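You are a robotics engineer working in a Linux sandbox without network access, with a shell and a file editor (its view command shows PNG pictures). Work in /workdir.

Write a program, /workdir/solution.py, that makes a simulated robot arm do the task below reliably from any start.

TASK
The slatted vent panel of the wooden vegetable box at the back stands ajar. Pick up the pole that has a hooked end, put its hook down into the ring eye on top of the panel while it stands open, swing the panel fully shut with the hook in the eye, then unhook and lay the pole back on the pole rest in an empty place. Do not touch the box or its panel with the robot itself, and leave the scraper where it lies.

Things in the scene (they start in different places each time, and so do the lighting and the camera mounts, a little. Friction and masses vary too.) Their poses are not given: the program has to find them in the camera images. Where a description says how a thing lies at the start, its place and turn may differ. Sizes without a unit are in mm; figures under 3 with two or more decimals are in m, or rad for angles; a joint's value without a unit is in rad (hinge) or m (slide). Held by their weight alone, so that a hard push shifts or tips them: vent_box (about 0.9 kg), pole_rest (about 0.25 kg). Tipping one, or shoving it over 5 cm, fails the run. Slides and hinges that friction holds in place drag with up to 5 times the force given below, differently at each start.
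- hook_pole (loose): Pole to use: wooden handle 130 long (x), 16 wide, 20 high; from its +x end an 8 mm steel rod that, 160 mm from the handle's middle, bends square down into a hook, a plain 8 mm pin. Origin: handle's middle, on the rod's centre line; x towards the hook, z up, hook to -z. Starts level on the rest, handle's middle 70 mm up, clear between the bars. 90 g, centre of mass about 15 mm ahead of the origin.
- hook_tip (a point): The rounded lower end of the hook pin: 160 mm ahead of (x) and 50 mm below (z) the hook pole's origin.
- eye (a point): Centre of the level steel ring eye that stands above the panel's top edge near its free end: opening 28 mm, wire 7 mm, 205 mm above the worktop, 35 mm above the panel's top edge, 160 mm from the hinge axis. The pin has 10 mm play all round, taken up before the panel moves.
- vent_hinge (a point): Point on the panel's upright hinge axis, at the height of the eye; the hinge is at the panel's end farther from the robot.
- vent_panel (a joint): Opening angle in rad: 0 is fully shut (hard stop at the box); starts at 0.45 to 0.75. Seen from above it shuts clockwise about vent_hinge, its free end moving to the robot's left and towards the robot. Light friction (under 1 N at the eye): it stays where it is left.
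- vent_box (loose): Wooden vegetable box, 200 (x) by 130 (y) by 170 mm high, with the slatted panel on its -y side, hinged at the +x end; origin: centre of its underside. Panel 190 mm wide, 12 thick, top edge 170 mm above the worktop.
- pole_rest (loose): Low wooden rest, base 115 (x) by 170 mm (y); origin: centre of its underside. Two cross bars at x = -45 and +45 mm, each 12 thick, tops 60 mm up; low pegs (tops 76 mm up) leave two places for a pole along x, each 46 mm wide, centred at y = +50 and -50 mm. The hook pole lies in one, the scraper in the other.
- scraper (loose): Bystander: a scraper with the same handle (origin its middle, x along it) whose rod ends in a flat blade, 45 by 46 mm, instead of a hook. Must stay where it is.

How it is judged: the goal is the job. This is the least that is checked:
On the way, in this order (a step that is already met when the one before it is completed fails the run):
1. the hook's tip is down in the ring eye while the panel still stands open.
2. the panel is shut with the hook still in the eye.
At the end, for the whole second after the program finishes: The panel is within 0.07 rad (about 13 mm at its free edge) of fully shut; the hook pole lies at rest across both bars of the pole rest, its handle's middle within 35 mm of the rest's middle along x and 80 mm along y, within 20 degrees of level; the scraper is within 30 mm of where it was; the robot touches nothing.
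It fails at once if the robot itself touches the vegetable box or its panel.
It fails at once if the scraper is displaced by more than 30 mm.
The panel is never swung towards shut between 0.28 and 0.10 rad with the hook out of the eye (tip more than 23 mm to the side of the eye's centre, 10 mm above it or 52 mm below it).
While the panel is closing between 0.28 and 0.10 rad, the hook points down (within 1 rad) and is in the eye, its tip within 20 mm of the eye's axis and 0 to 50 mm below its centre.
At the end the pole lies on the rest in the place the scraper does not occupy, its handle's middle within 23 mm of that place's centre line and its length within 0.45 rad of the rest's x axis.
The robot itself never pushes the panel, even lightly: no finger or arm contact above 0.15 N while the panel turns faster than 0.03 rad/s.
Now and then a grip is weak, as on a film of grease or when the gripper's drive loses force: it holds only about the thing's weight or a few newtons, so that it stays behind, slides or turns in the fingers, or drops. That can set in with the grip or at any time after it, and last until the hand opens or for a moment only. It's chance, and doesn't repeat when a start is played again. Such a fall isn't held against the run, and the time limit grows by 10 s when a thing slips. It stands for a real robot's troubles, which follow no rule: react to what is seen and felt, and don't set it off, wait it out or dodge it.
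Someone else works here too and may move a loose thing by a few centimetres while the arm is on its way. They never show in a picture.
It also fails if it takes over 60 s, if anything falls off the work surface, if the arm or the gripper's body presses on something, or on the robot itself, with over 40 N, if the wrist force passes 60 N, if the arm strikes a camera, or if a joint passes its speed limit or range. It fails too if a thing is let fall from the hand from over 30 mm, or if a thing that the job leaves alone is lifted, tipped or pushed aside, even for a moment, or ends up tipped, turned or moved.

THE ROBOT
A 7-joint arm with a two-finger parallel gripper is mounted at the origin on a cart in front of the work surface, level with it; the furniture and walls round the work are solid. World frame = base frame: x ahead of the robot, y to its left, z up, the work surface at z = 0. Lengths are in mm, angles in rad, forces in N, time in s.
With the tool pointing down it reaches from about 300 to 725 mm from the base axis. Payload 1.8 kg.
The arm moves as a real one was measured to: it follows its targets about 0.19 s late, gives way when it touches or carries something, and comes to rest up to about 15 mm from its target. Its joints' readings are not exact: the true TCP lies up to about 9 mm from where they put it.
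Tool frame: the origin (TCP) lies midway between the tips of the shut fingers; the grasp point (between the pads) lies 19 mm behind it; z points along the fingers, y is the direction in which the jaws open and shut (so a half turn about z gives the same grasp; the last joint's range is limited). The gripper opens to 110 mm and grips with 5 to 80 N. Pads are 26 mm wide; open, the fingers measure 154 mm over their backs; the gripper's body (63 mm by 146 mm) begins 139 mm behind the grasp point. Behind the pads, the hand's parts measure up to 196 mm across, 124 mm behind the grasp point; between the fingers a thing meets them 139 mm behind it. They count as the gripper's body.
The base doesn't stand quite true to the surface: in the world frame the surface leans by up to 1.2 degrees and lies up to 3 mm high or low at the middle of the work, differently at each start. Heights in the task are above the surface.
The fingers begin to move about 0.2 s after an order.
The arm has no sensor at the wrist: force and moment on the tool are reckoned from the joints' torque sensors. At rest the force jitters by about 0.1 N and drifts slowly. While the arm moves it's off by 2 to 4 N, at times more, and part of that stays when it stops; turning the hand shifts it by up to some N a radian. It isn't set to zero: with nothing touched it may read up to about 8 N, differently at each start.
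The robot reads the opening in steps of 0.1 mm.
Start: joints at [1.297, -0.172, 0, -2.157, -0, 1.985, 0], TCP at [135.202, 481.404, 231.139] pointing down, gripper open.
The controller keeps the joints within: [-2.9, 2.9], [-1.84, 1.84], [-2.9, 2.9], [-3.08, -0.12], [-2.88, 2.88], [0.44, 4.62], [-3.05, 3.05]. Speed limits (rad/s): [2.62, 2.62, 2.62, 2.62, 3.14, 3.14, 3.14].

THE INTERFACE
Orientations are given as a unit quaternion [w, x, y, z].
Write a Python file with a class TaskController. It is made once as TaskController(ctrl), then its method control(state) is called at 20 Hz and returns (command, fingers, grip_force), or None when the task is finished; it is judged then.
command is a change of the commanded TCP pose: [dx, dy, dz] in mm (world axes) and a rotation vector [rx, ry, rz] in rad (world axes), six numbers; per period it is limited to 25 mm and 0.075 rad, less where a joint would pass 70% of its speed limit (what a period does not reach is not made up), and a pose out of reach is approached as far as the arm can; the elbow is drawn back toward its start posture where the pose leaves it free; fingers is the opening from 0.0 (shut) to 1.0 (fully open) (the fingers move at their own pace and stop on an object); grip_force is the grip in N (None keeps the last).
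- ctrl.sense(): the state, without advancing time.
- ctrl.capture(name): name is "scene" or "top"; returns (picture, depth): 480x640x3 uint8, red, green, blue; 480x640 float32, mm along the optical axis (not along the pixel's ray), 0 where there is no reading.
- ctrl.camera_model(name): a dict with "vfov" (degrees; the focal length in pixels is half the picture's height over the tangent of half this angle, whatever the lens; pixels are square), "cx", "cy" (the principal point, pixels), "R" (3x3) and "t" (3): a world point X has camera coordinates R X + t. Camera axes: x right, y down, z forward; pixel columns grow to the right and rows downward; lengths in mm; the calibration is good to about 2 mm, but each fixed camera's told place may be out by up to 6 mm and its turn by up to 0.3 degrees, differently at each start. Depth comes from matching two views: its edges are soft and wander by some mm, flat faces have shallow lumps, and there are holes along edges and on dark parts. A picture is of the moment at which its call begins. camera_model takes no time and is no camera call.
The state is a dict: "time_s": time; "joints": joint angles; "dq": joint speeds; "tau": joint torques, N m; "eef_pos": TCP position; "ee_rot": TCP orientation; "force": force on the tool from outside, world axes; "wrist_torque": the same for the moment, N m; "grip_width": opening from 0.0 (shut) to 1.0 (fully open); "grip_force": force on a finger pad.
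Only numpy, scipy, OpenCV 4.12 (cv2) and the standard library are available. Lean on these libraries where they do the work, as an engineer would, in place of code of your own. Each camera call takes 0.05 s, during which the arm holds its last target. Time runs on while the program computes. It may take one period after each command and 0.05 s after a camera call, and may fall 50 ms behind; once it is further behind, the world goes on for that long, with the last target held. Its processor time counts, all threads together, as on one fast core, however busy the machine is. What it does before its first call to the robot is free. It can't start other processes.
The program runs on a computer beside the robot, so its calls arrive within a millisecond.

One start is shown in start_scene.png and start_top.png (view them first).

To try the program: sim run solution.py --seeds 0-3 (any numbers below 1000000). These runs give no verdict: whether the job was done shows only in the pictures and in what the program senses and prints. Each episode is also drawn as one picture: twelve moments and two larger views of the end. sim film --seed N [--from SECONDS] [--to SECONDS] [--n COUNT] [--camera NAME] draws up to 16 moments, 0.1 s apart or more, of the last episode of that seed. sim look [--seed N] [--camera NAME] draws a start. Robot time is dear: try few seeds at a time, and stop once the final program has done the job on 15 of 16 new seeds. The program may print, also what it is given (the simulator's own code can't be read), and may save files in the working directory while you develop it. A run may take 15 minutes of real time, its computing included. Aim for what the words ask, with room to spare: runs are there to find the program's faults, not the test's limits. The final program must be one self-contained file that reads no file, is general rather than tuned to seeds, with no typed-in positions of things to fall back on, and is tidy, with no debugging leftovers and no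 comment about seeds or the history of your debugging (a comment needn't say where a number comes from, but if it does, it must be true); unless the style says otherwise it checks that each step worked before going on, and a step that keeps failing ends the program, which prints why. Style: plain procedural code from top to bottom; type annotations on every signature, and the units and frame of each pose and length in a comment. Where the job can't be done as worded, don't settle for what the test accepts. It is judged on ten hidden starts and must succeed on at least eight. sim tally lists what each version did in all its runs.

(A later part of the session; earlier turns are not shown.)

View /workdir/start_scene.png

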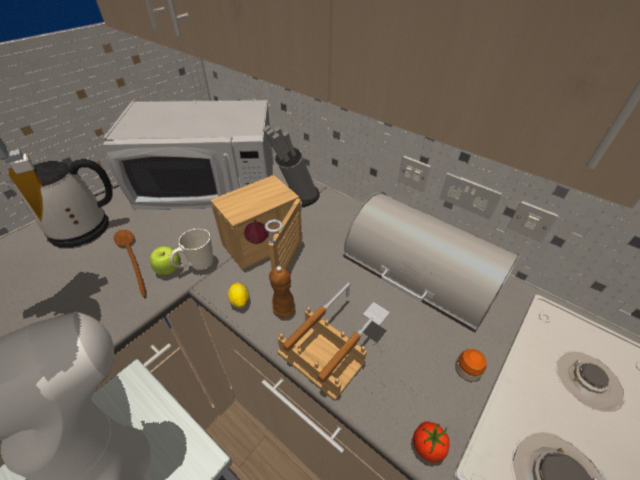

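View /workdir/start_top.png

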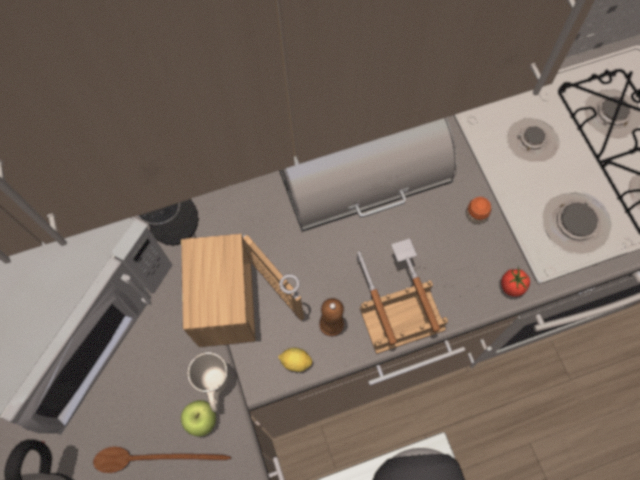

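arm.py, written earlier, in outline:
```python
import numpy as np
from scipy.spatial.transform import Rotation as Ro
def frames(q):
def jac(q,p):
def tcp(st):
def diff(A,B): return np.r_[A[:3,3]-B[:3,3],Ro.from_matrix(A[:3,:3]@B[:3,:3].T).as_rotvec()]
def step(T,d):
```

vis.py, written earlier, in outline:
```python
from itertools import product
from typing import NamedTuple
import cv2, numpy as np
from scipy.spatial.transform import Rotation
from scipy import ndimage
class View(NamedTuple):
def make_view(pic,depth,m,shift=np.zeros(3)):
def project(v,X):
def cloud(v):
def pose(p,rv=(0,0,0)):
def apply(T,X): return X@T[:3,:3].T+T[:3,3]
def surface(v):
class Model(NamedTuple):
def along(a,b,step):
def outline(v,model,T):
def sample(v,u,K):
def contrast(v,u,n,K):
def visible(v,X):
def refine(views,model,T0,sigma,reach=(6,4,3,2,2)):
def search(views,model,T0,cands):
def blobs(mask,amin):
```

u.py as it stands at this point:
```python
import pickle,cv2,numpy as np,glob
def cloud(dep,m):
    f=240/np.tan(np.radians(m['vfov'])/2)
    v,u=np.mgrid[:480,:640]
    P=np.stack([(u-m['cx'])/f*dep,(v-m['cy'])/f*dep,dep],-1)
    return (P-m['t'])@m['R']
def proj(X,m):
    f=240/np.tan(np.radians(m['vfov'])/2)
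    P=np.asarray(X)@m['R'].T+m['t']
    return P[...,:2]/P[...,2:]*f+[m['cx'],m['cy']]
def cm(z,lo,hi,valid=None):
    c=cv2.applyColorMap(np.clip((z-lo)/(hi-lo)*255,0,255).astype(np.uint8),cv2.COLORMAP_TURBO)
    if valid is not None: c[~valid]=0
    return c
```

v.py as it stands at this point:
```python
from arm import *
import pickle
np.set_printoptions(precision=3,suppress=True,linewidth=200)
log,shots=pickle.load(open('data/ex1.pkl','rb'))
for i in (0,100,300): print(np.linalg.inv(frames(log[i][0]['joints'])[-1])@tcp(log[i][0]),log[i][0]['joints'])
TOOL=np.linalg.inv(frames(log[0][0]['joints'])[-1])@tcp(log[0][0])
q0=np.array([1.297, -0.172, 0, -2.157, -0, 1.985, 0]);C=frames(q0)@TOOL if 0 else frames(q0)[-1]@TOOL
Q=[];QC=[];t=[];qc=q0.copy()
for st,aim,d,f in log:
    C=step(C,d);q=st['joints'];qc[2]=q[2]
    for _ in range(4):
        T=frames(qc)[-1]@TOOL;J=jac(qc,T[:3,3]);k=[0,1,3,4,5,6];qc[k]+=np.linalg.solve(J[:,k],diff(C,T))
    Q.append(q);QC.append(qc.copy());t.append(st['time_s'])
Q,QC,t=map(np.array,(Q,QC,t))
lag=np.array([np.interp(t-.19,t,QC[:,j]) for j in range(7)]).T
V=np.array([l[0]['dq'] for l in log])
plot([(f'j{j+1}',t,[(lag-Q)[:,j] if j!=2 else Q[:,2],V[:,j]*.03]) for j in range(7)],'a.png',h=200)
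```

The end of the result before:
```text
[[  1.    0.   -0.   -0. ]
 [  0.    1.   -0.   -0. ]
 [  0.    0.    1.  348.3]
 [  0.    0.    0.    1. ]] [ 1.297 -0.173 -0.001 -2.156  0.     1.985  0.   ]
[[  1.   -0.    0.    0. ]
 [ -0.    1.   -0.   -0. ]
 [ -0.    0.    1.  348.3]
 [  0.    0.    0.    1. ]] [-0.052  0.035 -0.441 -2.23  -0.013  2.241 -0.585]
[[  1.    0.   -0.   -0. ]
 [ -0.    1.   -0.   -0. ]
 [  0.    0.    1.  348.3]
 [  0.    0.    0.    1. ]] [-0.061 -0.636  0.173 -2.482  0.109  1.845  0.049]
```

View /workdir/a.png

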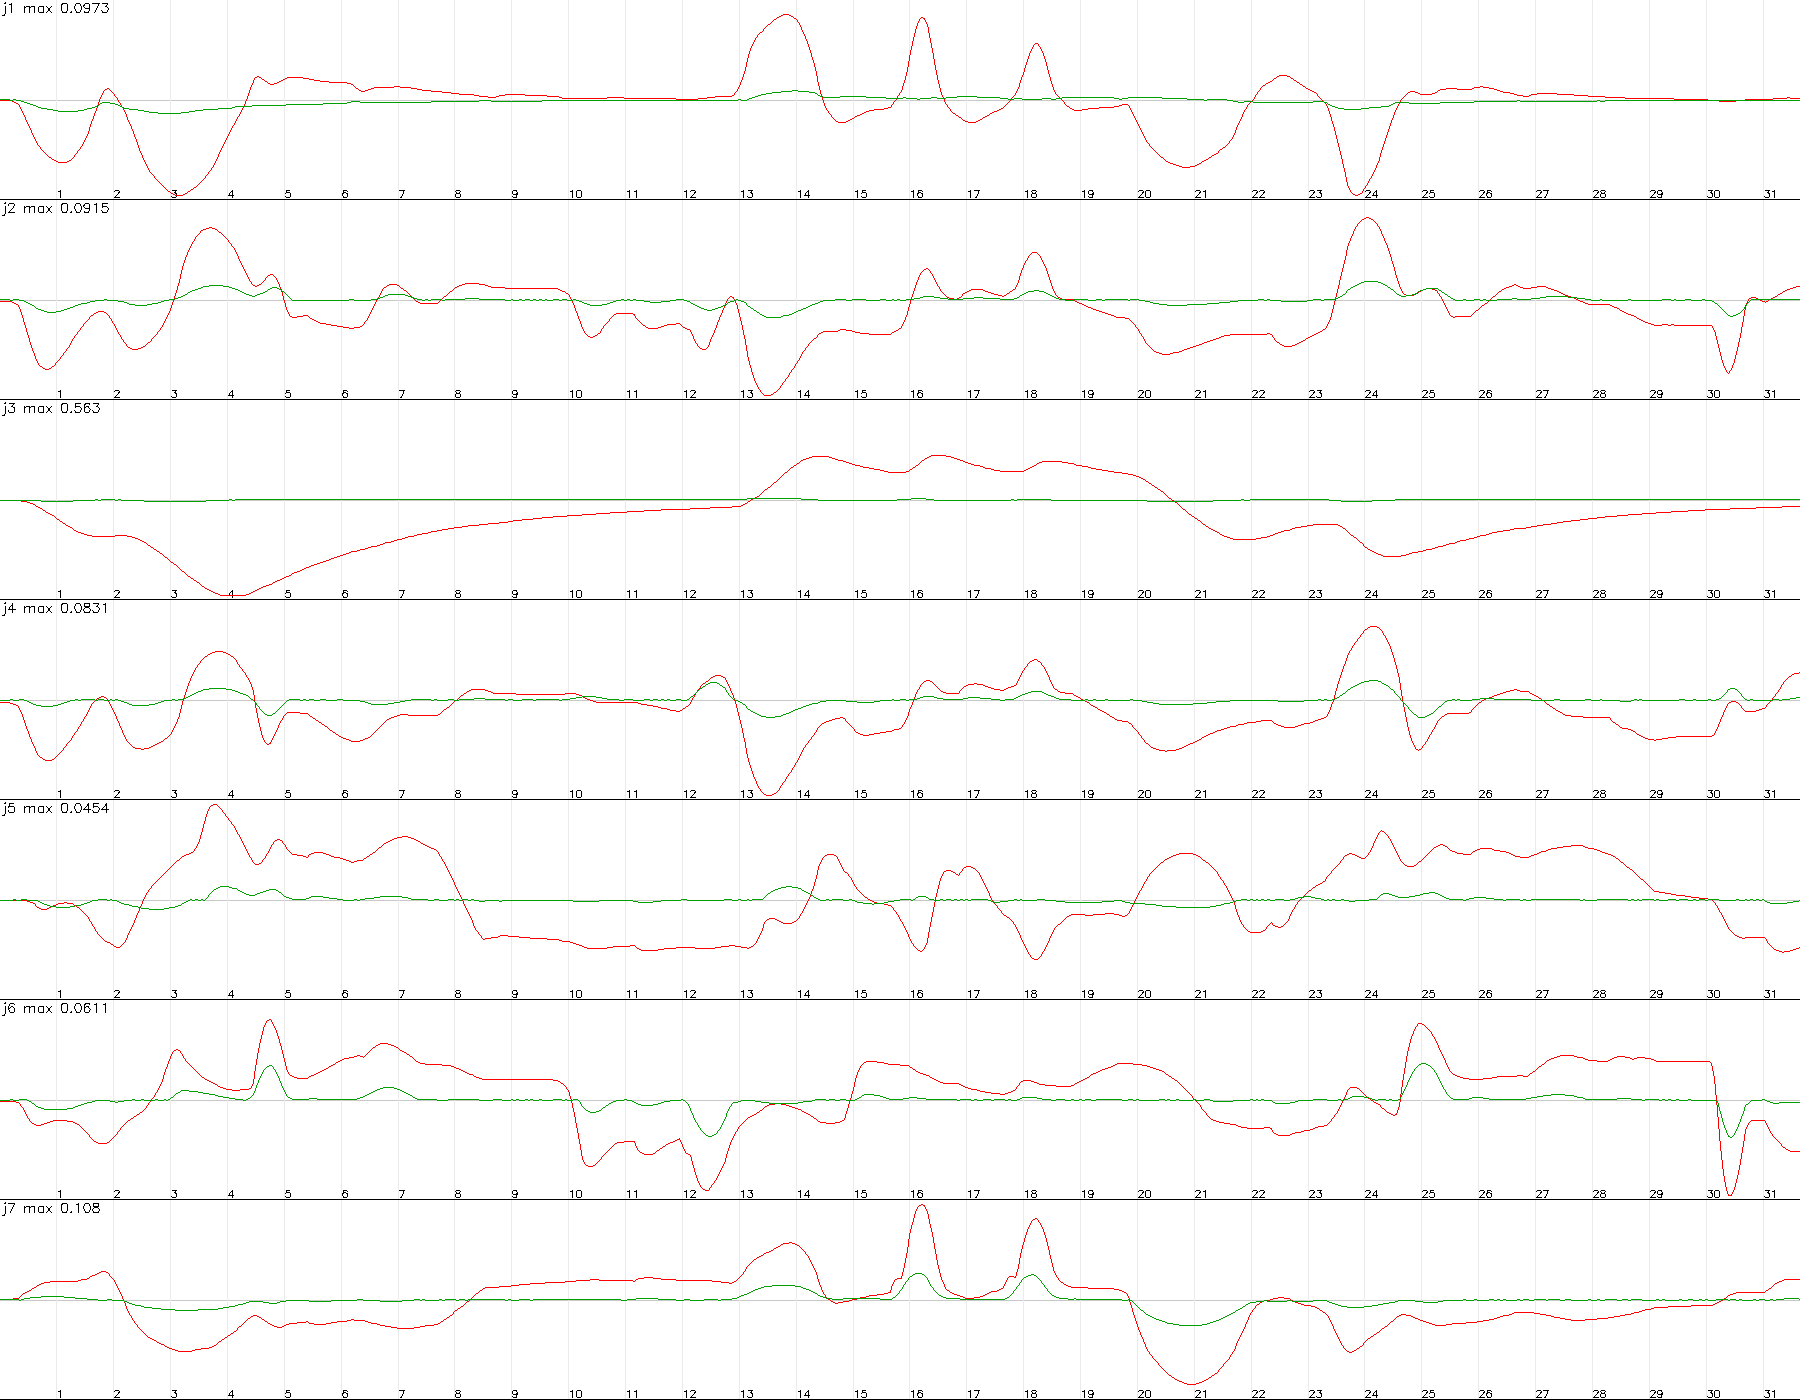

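```bash
cd /workdir; cat > ident.py <<'E'
from arm import *
import pickle
from scipy.optimize import least_squares
np.set_printoptions(precision=4,suppress=True,linewidth=200)
log,shots=pickle.load(open('data/ex1.pkl','rb'))
TOOL=np.eye(4);TOOL[2,3]=348.3
q0=np.array([1.297, -0.172, 0, -2.157, -0, 1.985, 0])
t=np.array([l[0]['time_s'] for l in log]);Q=np.array([l[0]['joints'] for l in log])
tn=np.r_[t[1:],t[-1]+.05]-.05
def ik(k):
    C=frames(q0)[-1]@TOOL;qc=q0.copy();QC=[]
    for st,aim,d,f in log:
        C=step(C,d)
        for i in range(3):
            T=frames(qc)[-1]@TOOL;J=jac(qc,T[:3,3]);Jp=np.linalg.pinv(J);qc=qc+Jp@diff(C,T)+(i==0)*k*(np.eye(7)-Jp@J)@(q0-qc)
        QC.append(qc)
    return np.array(QC)
dt=.005;ts=np.arange(0,t[-1],dt)
def simj(U,p):
    dl,tau,m,b,off=p
    u=np.array([np.interp(ts-dl[j],tn,U[:,j]) for j in range(7)]).T+off
    q=Q[0].copy();v=np.zeros(7);o=np.zeros((len(ts),7))
    for i in range(len(ts)):
        f=v*m/dt+u[i]-q;v=np.sign(f)*np.maximum(abs(f)-b,0)/(m/dt+tau);q=q+v*dt;o[i]=q
    return np.array([np.interp(t,ts,o[:,j]) for j in range(7)]).T
best=None
for k in (.012,.015,.018,.02,.025):
    U=ik(k);e=np.interp(t-.22,tn,U[:,2])-Q[:,2];print(k,e.std())
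    if best is None or e.std()<best[0]: best=(e.std(),k,U)
U=best[2]
p=np.array([[.05]*7,[.17]*7,[.005]*7,[.012]*7,[0]*7])
for it in range(10):
    r=simj(U,p)-Q;Js=[]
    for a in range(5):
        pp=p.copy();pp[a]+=5e-4;Js.append((simj(U,pp)-Q-r)/5e-4)
    Js=np.array(Js)
    for j in range(7): p[:,j]-=.7*np.linalg.lstsq(Js[:,:,j].T,r[:,j],rcond=None)[0]
    p[2]=np.maximum(p[2],1e-4)
print(best[1]);print(p);r=simj(U,p)-Q;print(r.std(0));np.save('data/armp.npy',p)
lag=np.array([np.interp(t-p[0,j]-p[1,j],tn,U[:,j]) for j in range(7)]).T
plot([(f'j{j+1}',t,[(lag-Q)[:,j],r[:,j]]) for j in range(7)],'a.png',h=150)
E
python3 ident.py
```

View /workdir/a.png

```text
0.012 0.27384681122642346
0.015 0.2619721444698193
0.018 0.252881220308026
0.02 0.24809605691168
0.025 0.23949888658119547
 ** On entry to DLASCL parameter number  4 had an illegal value
 ** On entry to DLASCL parameter number  4 had an illegal value
/workdir/ident.py:24: RuntimeWarning: overflow encountered in divide
  f=v*m/dt+u[i]-q;v=np.sign(f)*np.maximum(abs(f)-b,0)/(m/dt+tau);q=q+v*dt;o[i]=q
/workdir/ident.py:24: RuntimeWarning: invalid value encountered in subtract
  f=v*m/dt+u[i]-q;v=np.sign(f)*np.maximum(abs(f)-b,0)/(m/dt+tau);q=q+v*dt;o[i]=q
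Traceback (most recent call last):
  File "/workdir/ident.py", line 37, in <module>
    for j in range(7): p[:,j]-=.7*np.linalg.lstsq(Js[:,:,j].T,r[:,j],rcond=None)[0]
                                  ~~~~~~~~~~~~~~~^^^^^^^^^^^^^^^^^^^^^^^^^^^^^^^
numpy.linalg.LinAlgError: SVD did not converge in Linear Least Squares
```

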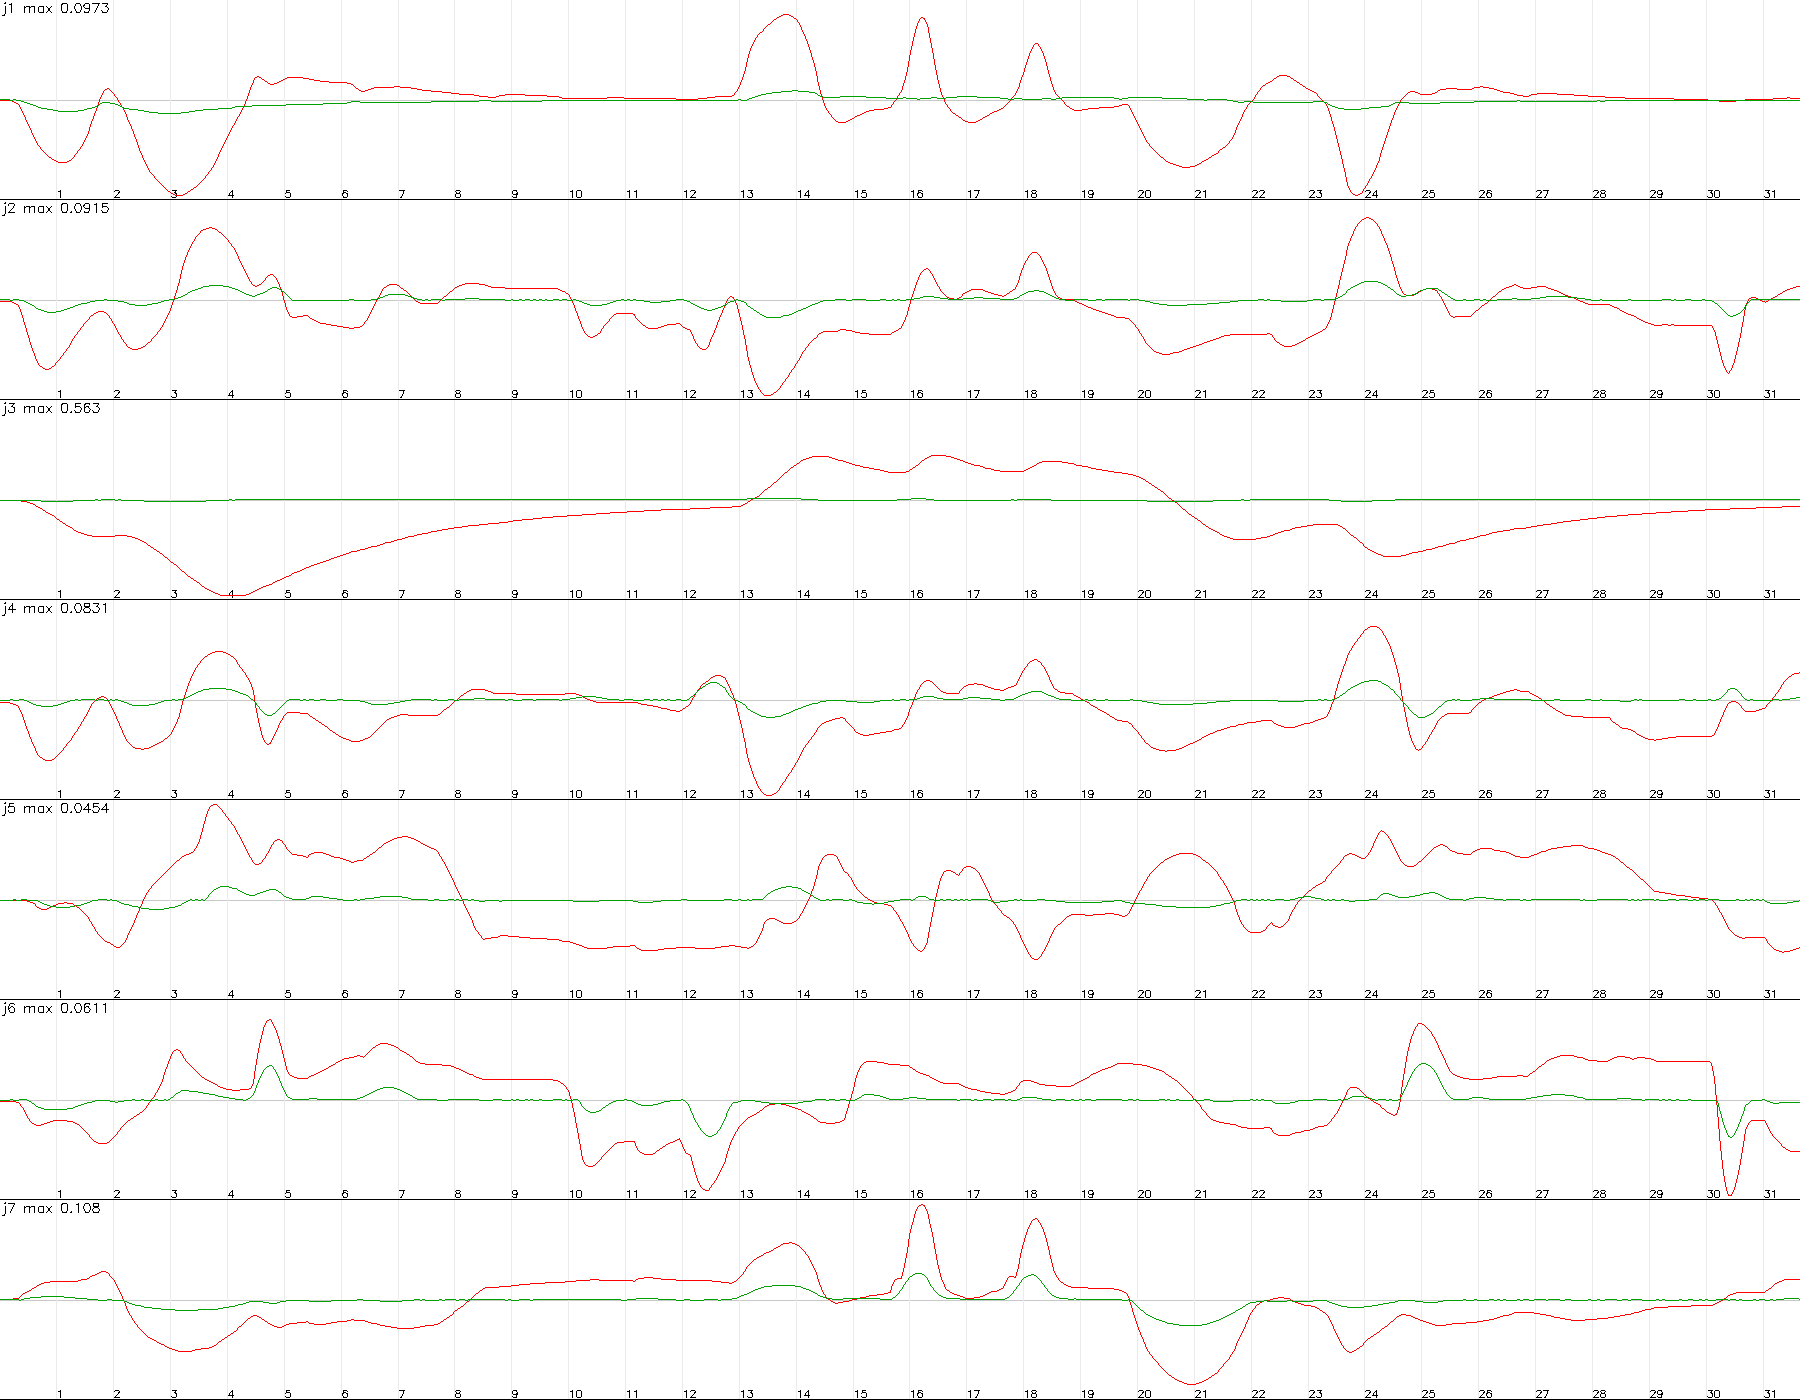

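```bash
cd /workdir; python3 - <<'E'
s=open('ident.py').read()
s=s.replace("@(q0-qc)","@((q0-qc)*W)").replace("def ik(k):","def ik(k,W):").replace("for k in (.012,.015,.018,.02,.025):\n    U=ik(k)","for k,W in [(k,np.array(W)) for k in (.02,.035,.05,.07) for W in ([0,0,1,0,0,0,0],[0,1,1,1,1,1,0],[0,1,1,1,1,1,1])]:\n    U=ik(k,W)").replace("print(k,e.std())","print(k,W,e.std())")
open('ident.py','w').write(s)
E
python3 ident.py
```

```text
0.02 [0 0 1 0 0 0 0] 0.1442037323632046
0.02 [0 1 1 1 1 1 0] 0.10358183009055849
0.02 [0 1 1 1 1 1 1] 0.13473506145461905
0.035 [0 0 1 0 0 0 0] 0.060053250581369066
0.035 [0 1 1 1 1 1 0] 0.014014361496200329
0.035 [0 1 1 1 1 1 1] 0.06891113168100269
0.05 [0 0 1 0 0 0 0] 0.02780912844242873
0.05 [0 1 1 1 1 1 0] 0.045419335229059096
0.05 [0 1 1 1 1 1 1] 0.05817960530583919
0.07 [0 0 1 0 0 0 0] 0.05940884677081209
0.07 [0 1 1 1 1 1 0] 0.08715224931755483
0.07 [0 1 1 1 1 1 1] 0.07331751275828736
0.035
[[-0.1112  0.1436 -0.0734  0.2712  0.      0.1199  0.043 ]
 [ 0.2664  0.1477  0.2938  0.0007  0.189   0.1172  0.1828]
 [ 0.0621  0.0126  0.0354  0.0004  0.0151  0.006   0.0147]
 [ 0.0037  0.0132  0.0002  0.0145  0.0194  0.0177  0.0213]
 [ 0.004   0.0123  0.0001  0.0088 -0.0033  0.001   0.0022]]
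[0.0092 0.0091 0.0136 0.01   0.0057 0.0074 0.007 ]
```

```bash
cd /workdir; cat > tune.py <<'E'
from arm import *
np.set_printoptions(precision=1,suppress=True,linewidth=200)
TOOL=np.eye(4);TOOL[2,3]=348.3
class Sim:
    def __init__(s,q,dl,tau,m):
        s.q=np.array(q);s.qc=s.q.copy();s.v=np.zeros(7);s.C=s.T();s.buf=[s.q.copy()]*int(dl/.01);s.tau,s.m=tau,m
        s.b=np.array([.005,.014,.005,.014,.019,.018,.021])
    def T(s): return frames(s.q)[-1]@TOOL
    def go(s,d):
        s.C=step(s.C,d);old=s.qc
        for i in range(2):
            T=frames(s.qc)[-1]@TOOL;J=jac(s.qc,T[:3,3]);Jp=np.linalg.pinv(J);s.qc=s.qc+Jp@diff(s.C,T)+(i==0)*.04*(np.eye(7)-Jp@J)@(-s.qc*[0,0,1,0,0,0,0])
        for i in range(5):
            s.buf.append(old+(s.qc-old)*(i+1)/5);u=s.buf.pop(0);f=s.v*s.m/.01+u-s.q
            s.v=np.sign(f)*np.maximum(abs(f)-s.b,0)/(s.m/.01+s.tau);s.q=s.q+s.v*.01
def run(kp,ki,ff,par):
    s=Sim([-0.061,-0.636,0.173,-2.482,0.109,1.845,0.049],*par);A=s.T();ref=[A];tag=[0]
    for d,n,w in (([40,-60,30],20,20),([-10,40,-20],14,16),([4,-3,0],8,12),([0,0,-40],20,14),([-25,90,0],40,14),([0,-10,0],8,10),([0,0,45],20,12)):
        for x in np.linspace(0,1,n+1)[1:]: ref.append(step(A,np.r_[d,0,0,0]*(3*x*x-2*x**3)))
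        A=ref[-1];ref+=[A]*w;tag.append(len(ref))
    I=np.zeros(6);C=ref[0];E=[];sg=np.zeros(7)
    for i,r in enumerate(ref):
        T=s.T();past=ref[max(i-5,0)];e=diff(past,T);I+=ki*e
        F=0
        if ff:
            J=jac(s.q,T[:3,3]);v=np.linalg.pinv(J)@diff(ref[min(i+1,len(ref)-1)],r)
            sg=np.clip(sg+v/.002,-1,1);F=J@(sg*s.b*ff)
        N=step(r,I+kp*e+F);s.go(diff(N,C));C=N
        h=np.array([148,0,31,1]);E.append((T@h-past@h)[:3])
    E=np.linalg.norm(np.array(E),axis=1)
    return np.array([E[a:b].max() for a,b in zip(tag,tag[1:])]),np.array([E[b-1] for b in tag[1:]])
for par in ((.05,.15,.006),(.1,.1,.006)):
  print(par)
  for kp,ki,ff in ((0,0,0),(0,.12,0),(.5,.15,0),(.5,.25,0),(1,.2,0),(1,.3,0),(1.5,.3,0),(0,.12,.7),(.5,.15,.7)):
    print(kp,ki,ff,*run(kp,ki,ff,par))
E
python3 tune.py
```

```text
(0.05, 0.15, 0.006)
0 0 0 [ 8.8  8.3  7.7 14.8 14.3  4.5 15.4] [ 4.7  3.7  7.7 14.3  0.9  4.5 14.7]
0 0.12 0 [ 6.6 11.   4.  16.6  9.3  5.6 16.7] [3.4 3.1 4.  1.6 5.8 1.4 1.3]
0.5 0.15 0 [ 5.5 10.3  3.7 13.3  7.4  3.7 13.7] [1.4 1.4 3.7 0.8 2.8 1.1 0.6]
0.5 0.25 0 [ 5.4 10.9  4.4  7.5  6.3  2.7 12.8] [1.  1.8 0.8 0.3 2.2 2.7 1. ]
1 0.2 0 [ 4.9  9.8  4.1 11.1  5.5  2.8 11.9] [0.9 1.4 3.5 0.4 1.8 1.6 0.7]
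1 0.3 0 [ 4.8  8.8  3.5  9.5  4.   2.8 10.7] [1.2 1.5 0.5 1.3 1.4 2.  2.1]
1.5 0.3 0 [ 4.6  6.3  3.1  7.7  4.1  3.2 10.1] [1.  1.6 0.5 1.1 1.5 1.4 2.8]
0 0.12 0.7 [3.7 3.8 3.7 5.8 5.1 5.5 4.6] [3.4 3.8 0.9 1.3 4.9 4.5 1.1]
0.5 0.15 0.7 [3.1 3.6 2.8 4.4 4.4 4.2 3.7] [1.1 3.1 0.4 0.7 2.8 1.8 1.1]
(0.1, 0.1, 0.006)
0 0 0 [ 8.  10.   8.3 14.  14.   4.4 14.5] [ 5.3  4.9  8.3 13.9  1.2  4.4 14.3]
0 0.12 0 [ 7.4 14.1  4.2 18.   9.5  5.3 19.7] [2.4 2.9 4.2 1.1 5.6 2.2 2.3]
0.5 0.15 0 [ 7.1 13.6  4.5 15.8  7.7  4.5 17.4] [0.1 0.9 3.6 0.3 2.9 2.5 0.5]
0.5 0.25 0 [ 7.4  7.1  5.8  9.3  5.6  7.1 12.4] [0.9 1.5 1.2 0.7 1.3 6.9 1.6]
1 0.2 0 [ 7.3 12.3  9.3  8.   8.5  4.3 12.5] [2.1 4.4 8.2 2.7 3.2 4.3 8.6]
1 0.3 0 [ 7.7 15.9  8.3  9.5  9.   8.1  9.1] [4.  5.5 0.7 5.7 3.3 8.1 8.3]
1.5 0.3 0 [  30.   239.6 1472.  1600.  1512.7 1495.5 1363.5] [  24.3   55.6  879.6  712.6  970.4 1495.5  646.8]
0 0.12 0.7 [3.3 3.6 2.9 7.2 5.8 6.9 6.1] [2.2 2.8 1.4 1.7 4.6 5.6 1.3]
0.5 0.15 0.7 [3.5 4.  4.6 5.4 5.  5.7 5.7] [0.1 2.  0.8 0.4 2.4 2.9 1.5]
```

```bash
cd /workdir; cat > v.py <<'E'
from vis import *
from arm import tcp
from u import cm
import pickle
log,shots=pickle.load(open('data/ex1.pkl','rb'))
rows=[];r2=[]
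for name,st,d in [shots[i] for i in (1,4,5,6,7)]:
    v=make_view(*d['scene']);T=tcp(st);u=project(v,apply(T,np.array([30,0,-40.]))).astype(int)
    sl=np.s_[u[1]-60:u[1]+60,u[0]-75:u[0]+75];P=apply(np.linalg.inv(T),cloud(v));L=np.log(d['scene'][0]+8.)
    gb=L[...,1]-L[...,2]
    rows.append(np.hstack([cv2.resize(a[sl],None,fx=3,fy=3,interpolation=0) for a in (d['scene'][0][...,::-1],cm(v.maps[...,1],0,.9),cm(gb,-.1,1.6),cm(np.nan_to_num(v.depth-(v.R@T[:3,3]+v.t)[2]),-120,120,v.depth>0))]))
    Q=P[(gb>.8)&(abs(P)<140).all(-1)];im=np.zeros((400,800,3),np.uint8)
    for k in range(-100,100,10):
        c=(120,)*3 if k==0 else (45,)*3
        for o in (200,600): cv2.line(im,(o+k*3,0),(o+k*3,400),c)
        cv2.line(im,(0,340+k*3),(800,340+k*3),c)
    for q in Q:
        for o,a in ((200,0),(600,1)): cv2.circle(im,(int(o+q[a]*3),int(340+q[2]*3)),1,(0,255,255) if q[1]>0 else (255,255,0),-1)
    r2.append(im);print(name,st['grip_width']*110)
cv2.imwrite('a.png',np.vstack(rows));cv2.imwrite('b.png',np.vstack([np.hstack(r2[:2]),np.hstack(r2[2:4])]))
E
python3 v.py
```

View /workdir/a.png

View /workdir/b.png

```text
hover 54.97411764705882
lift 13.76941176470588
eye0 13.76941176470588
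eye-0.4 13.76941176470588
eye-0.8 13.76941176470588
```

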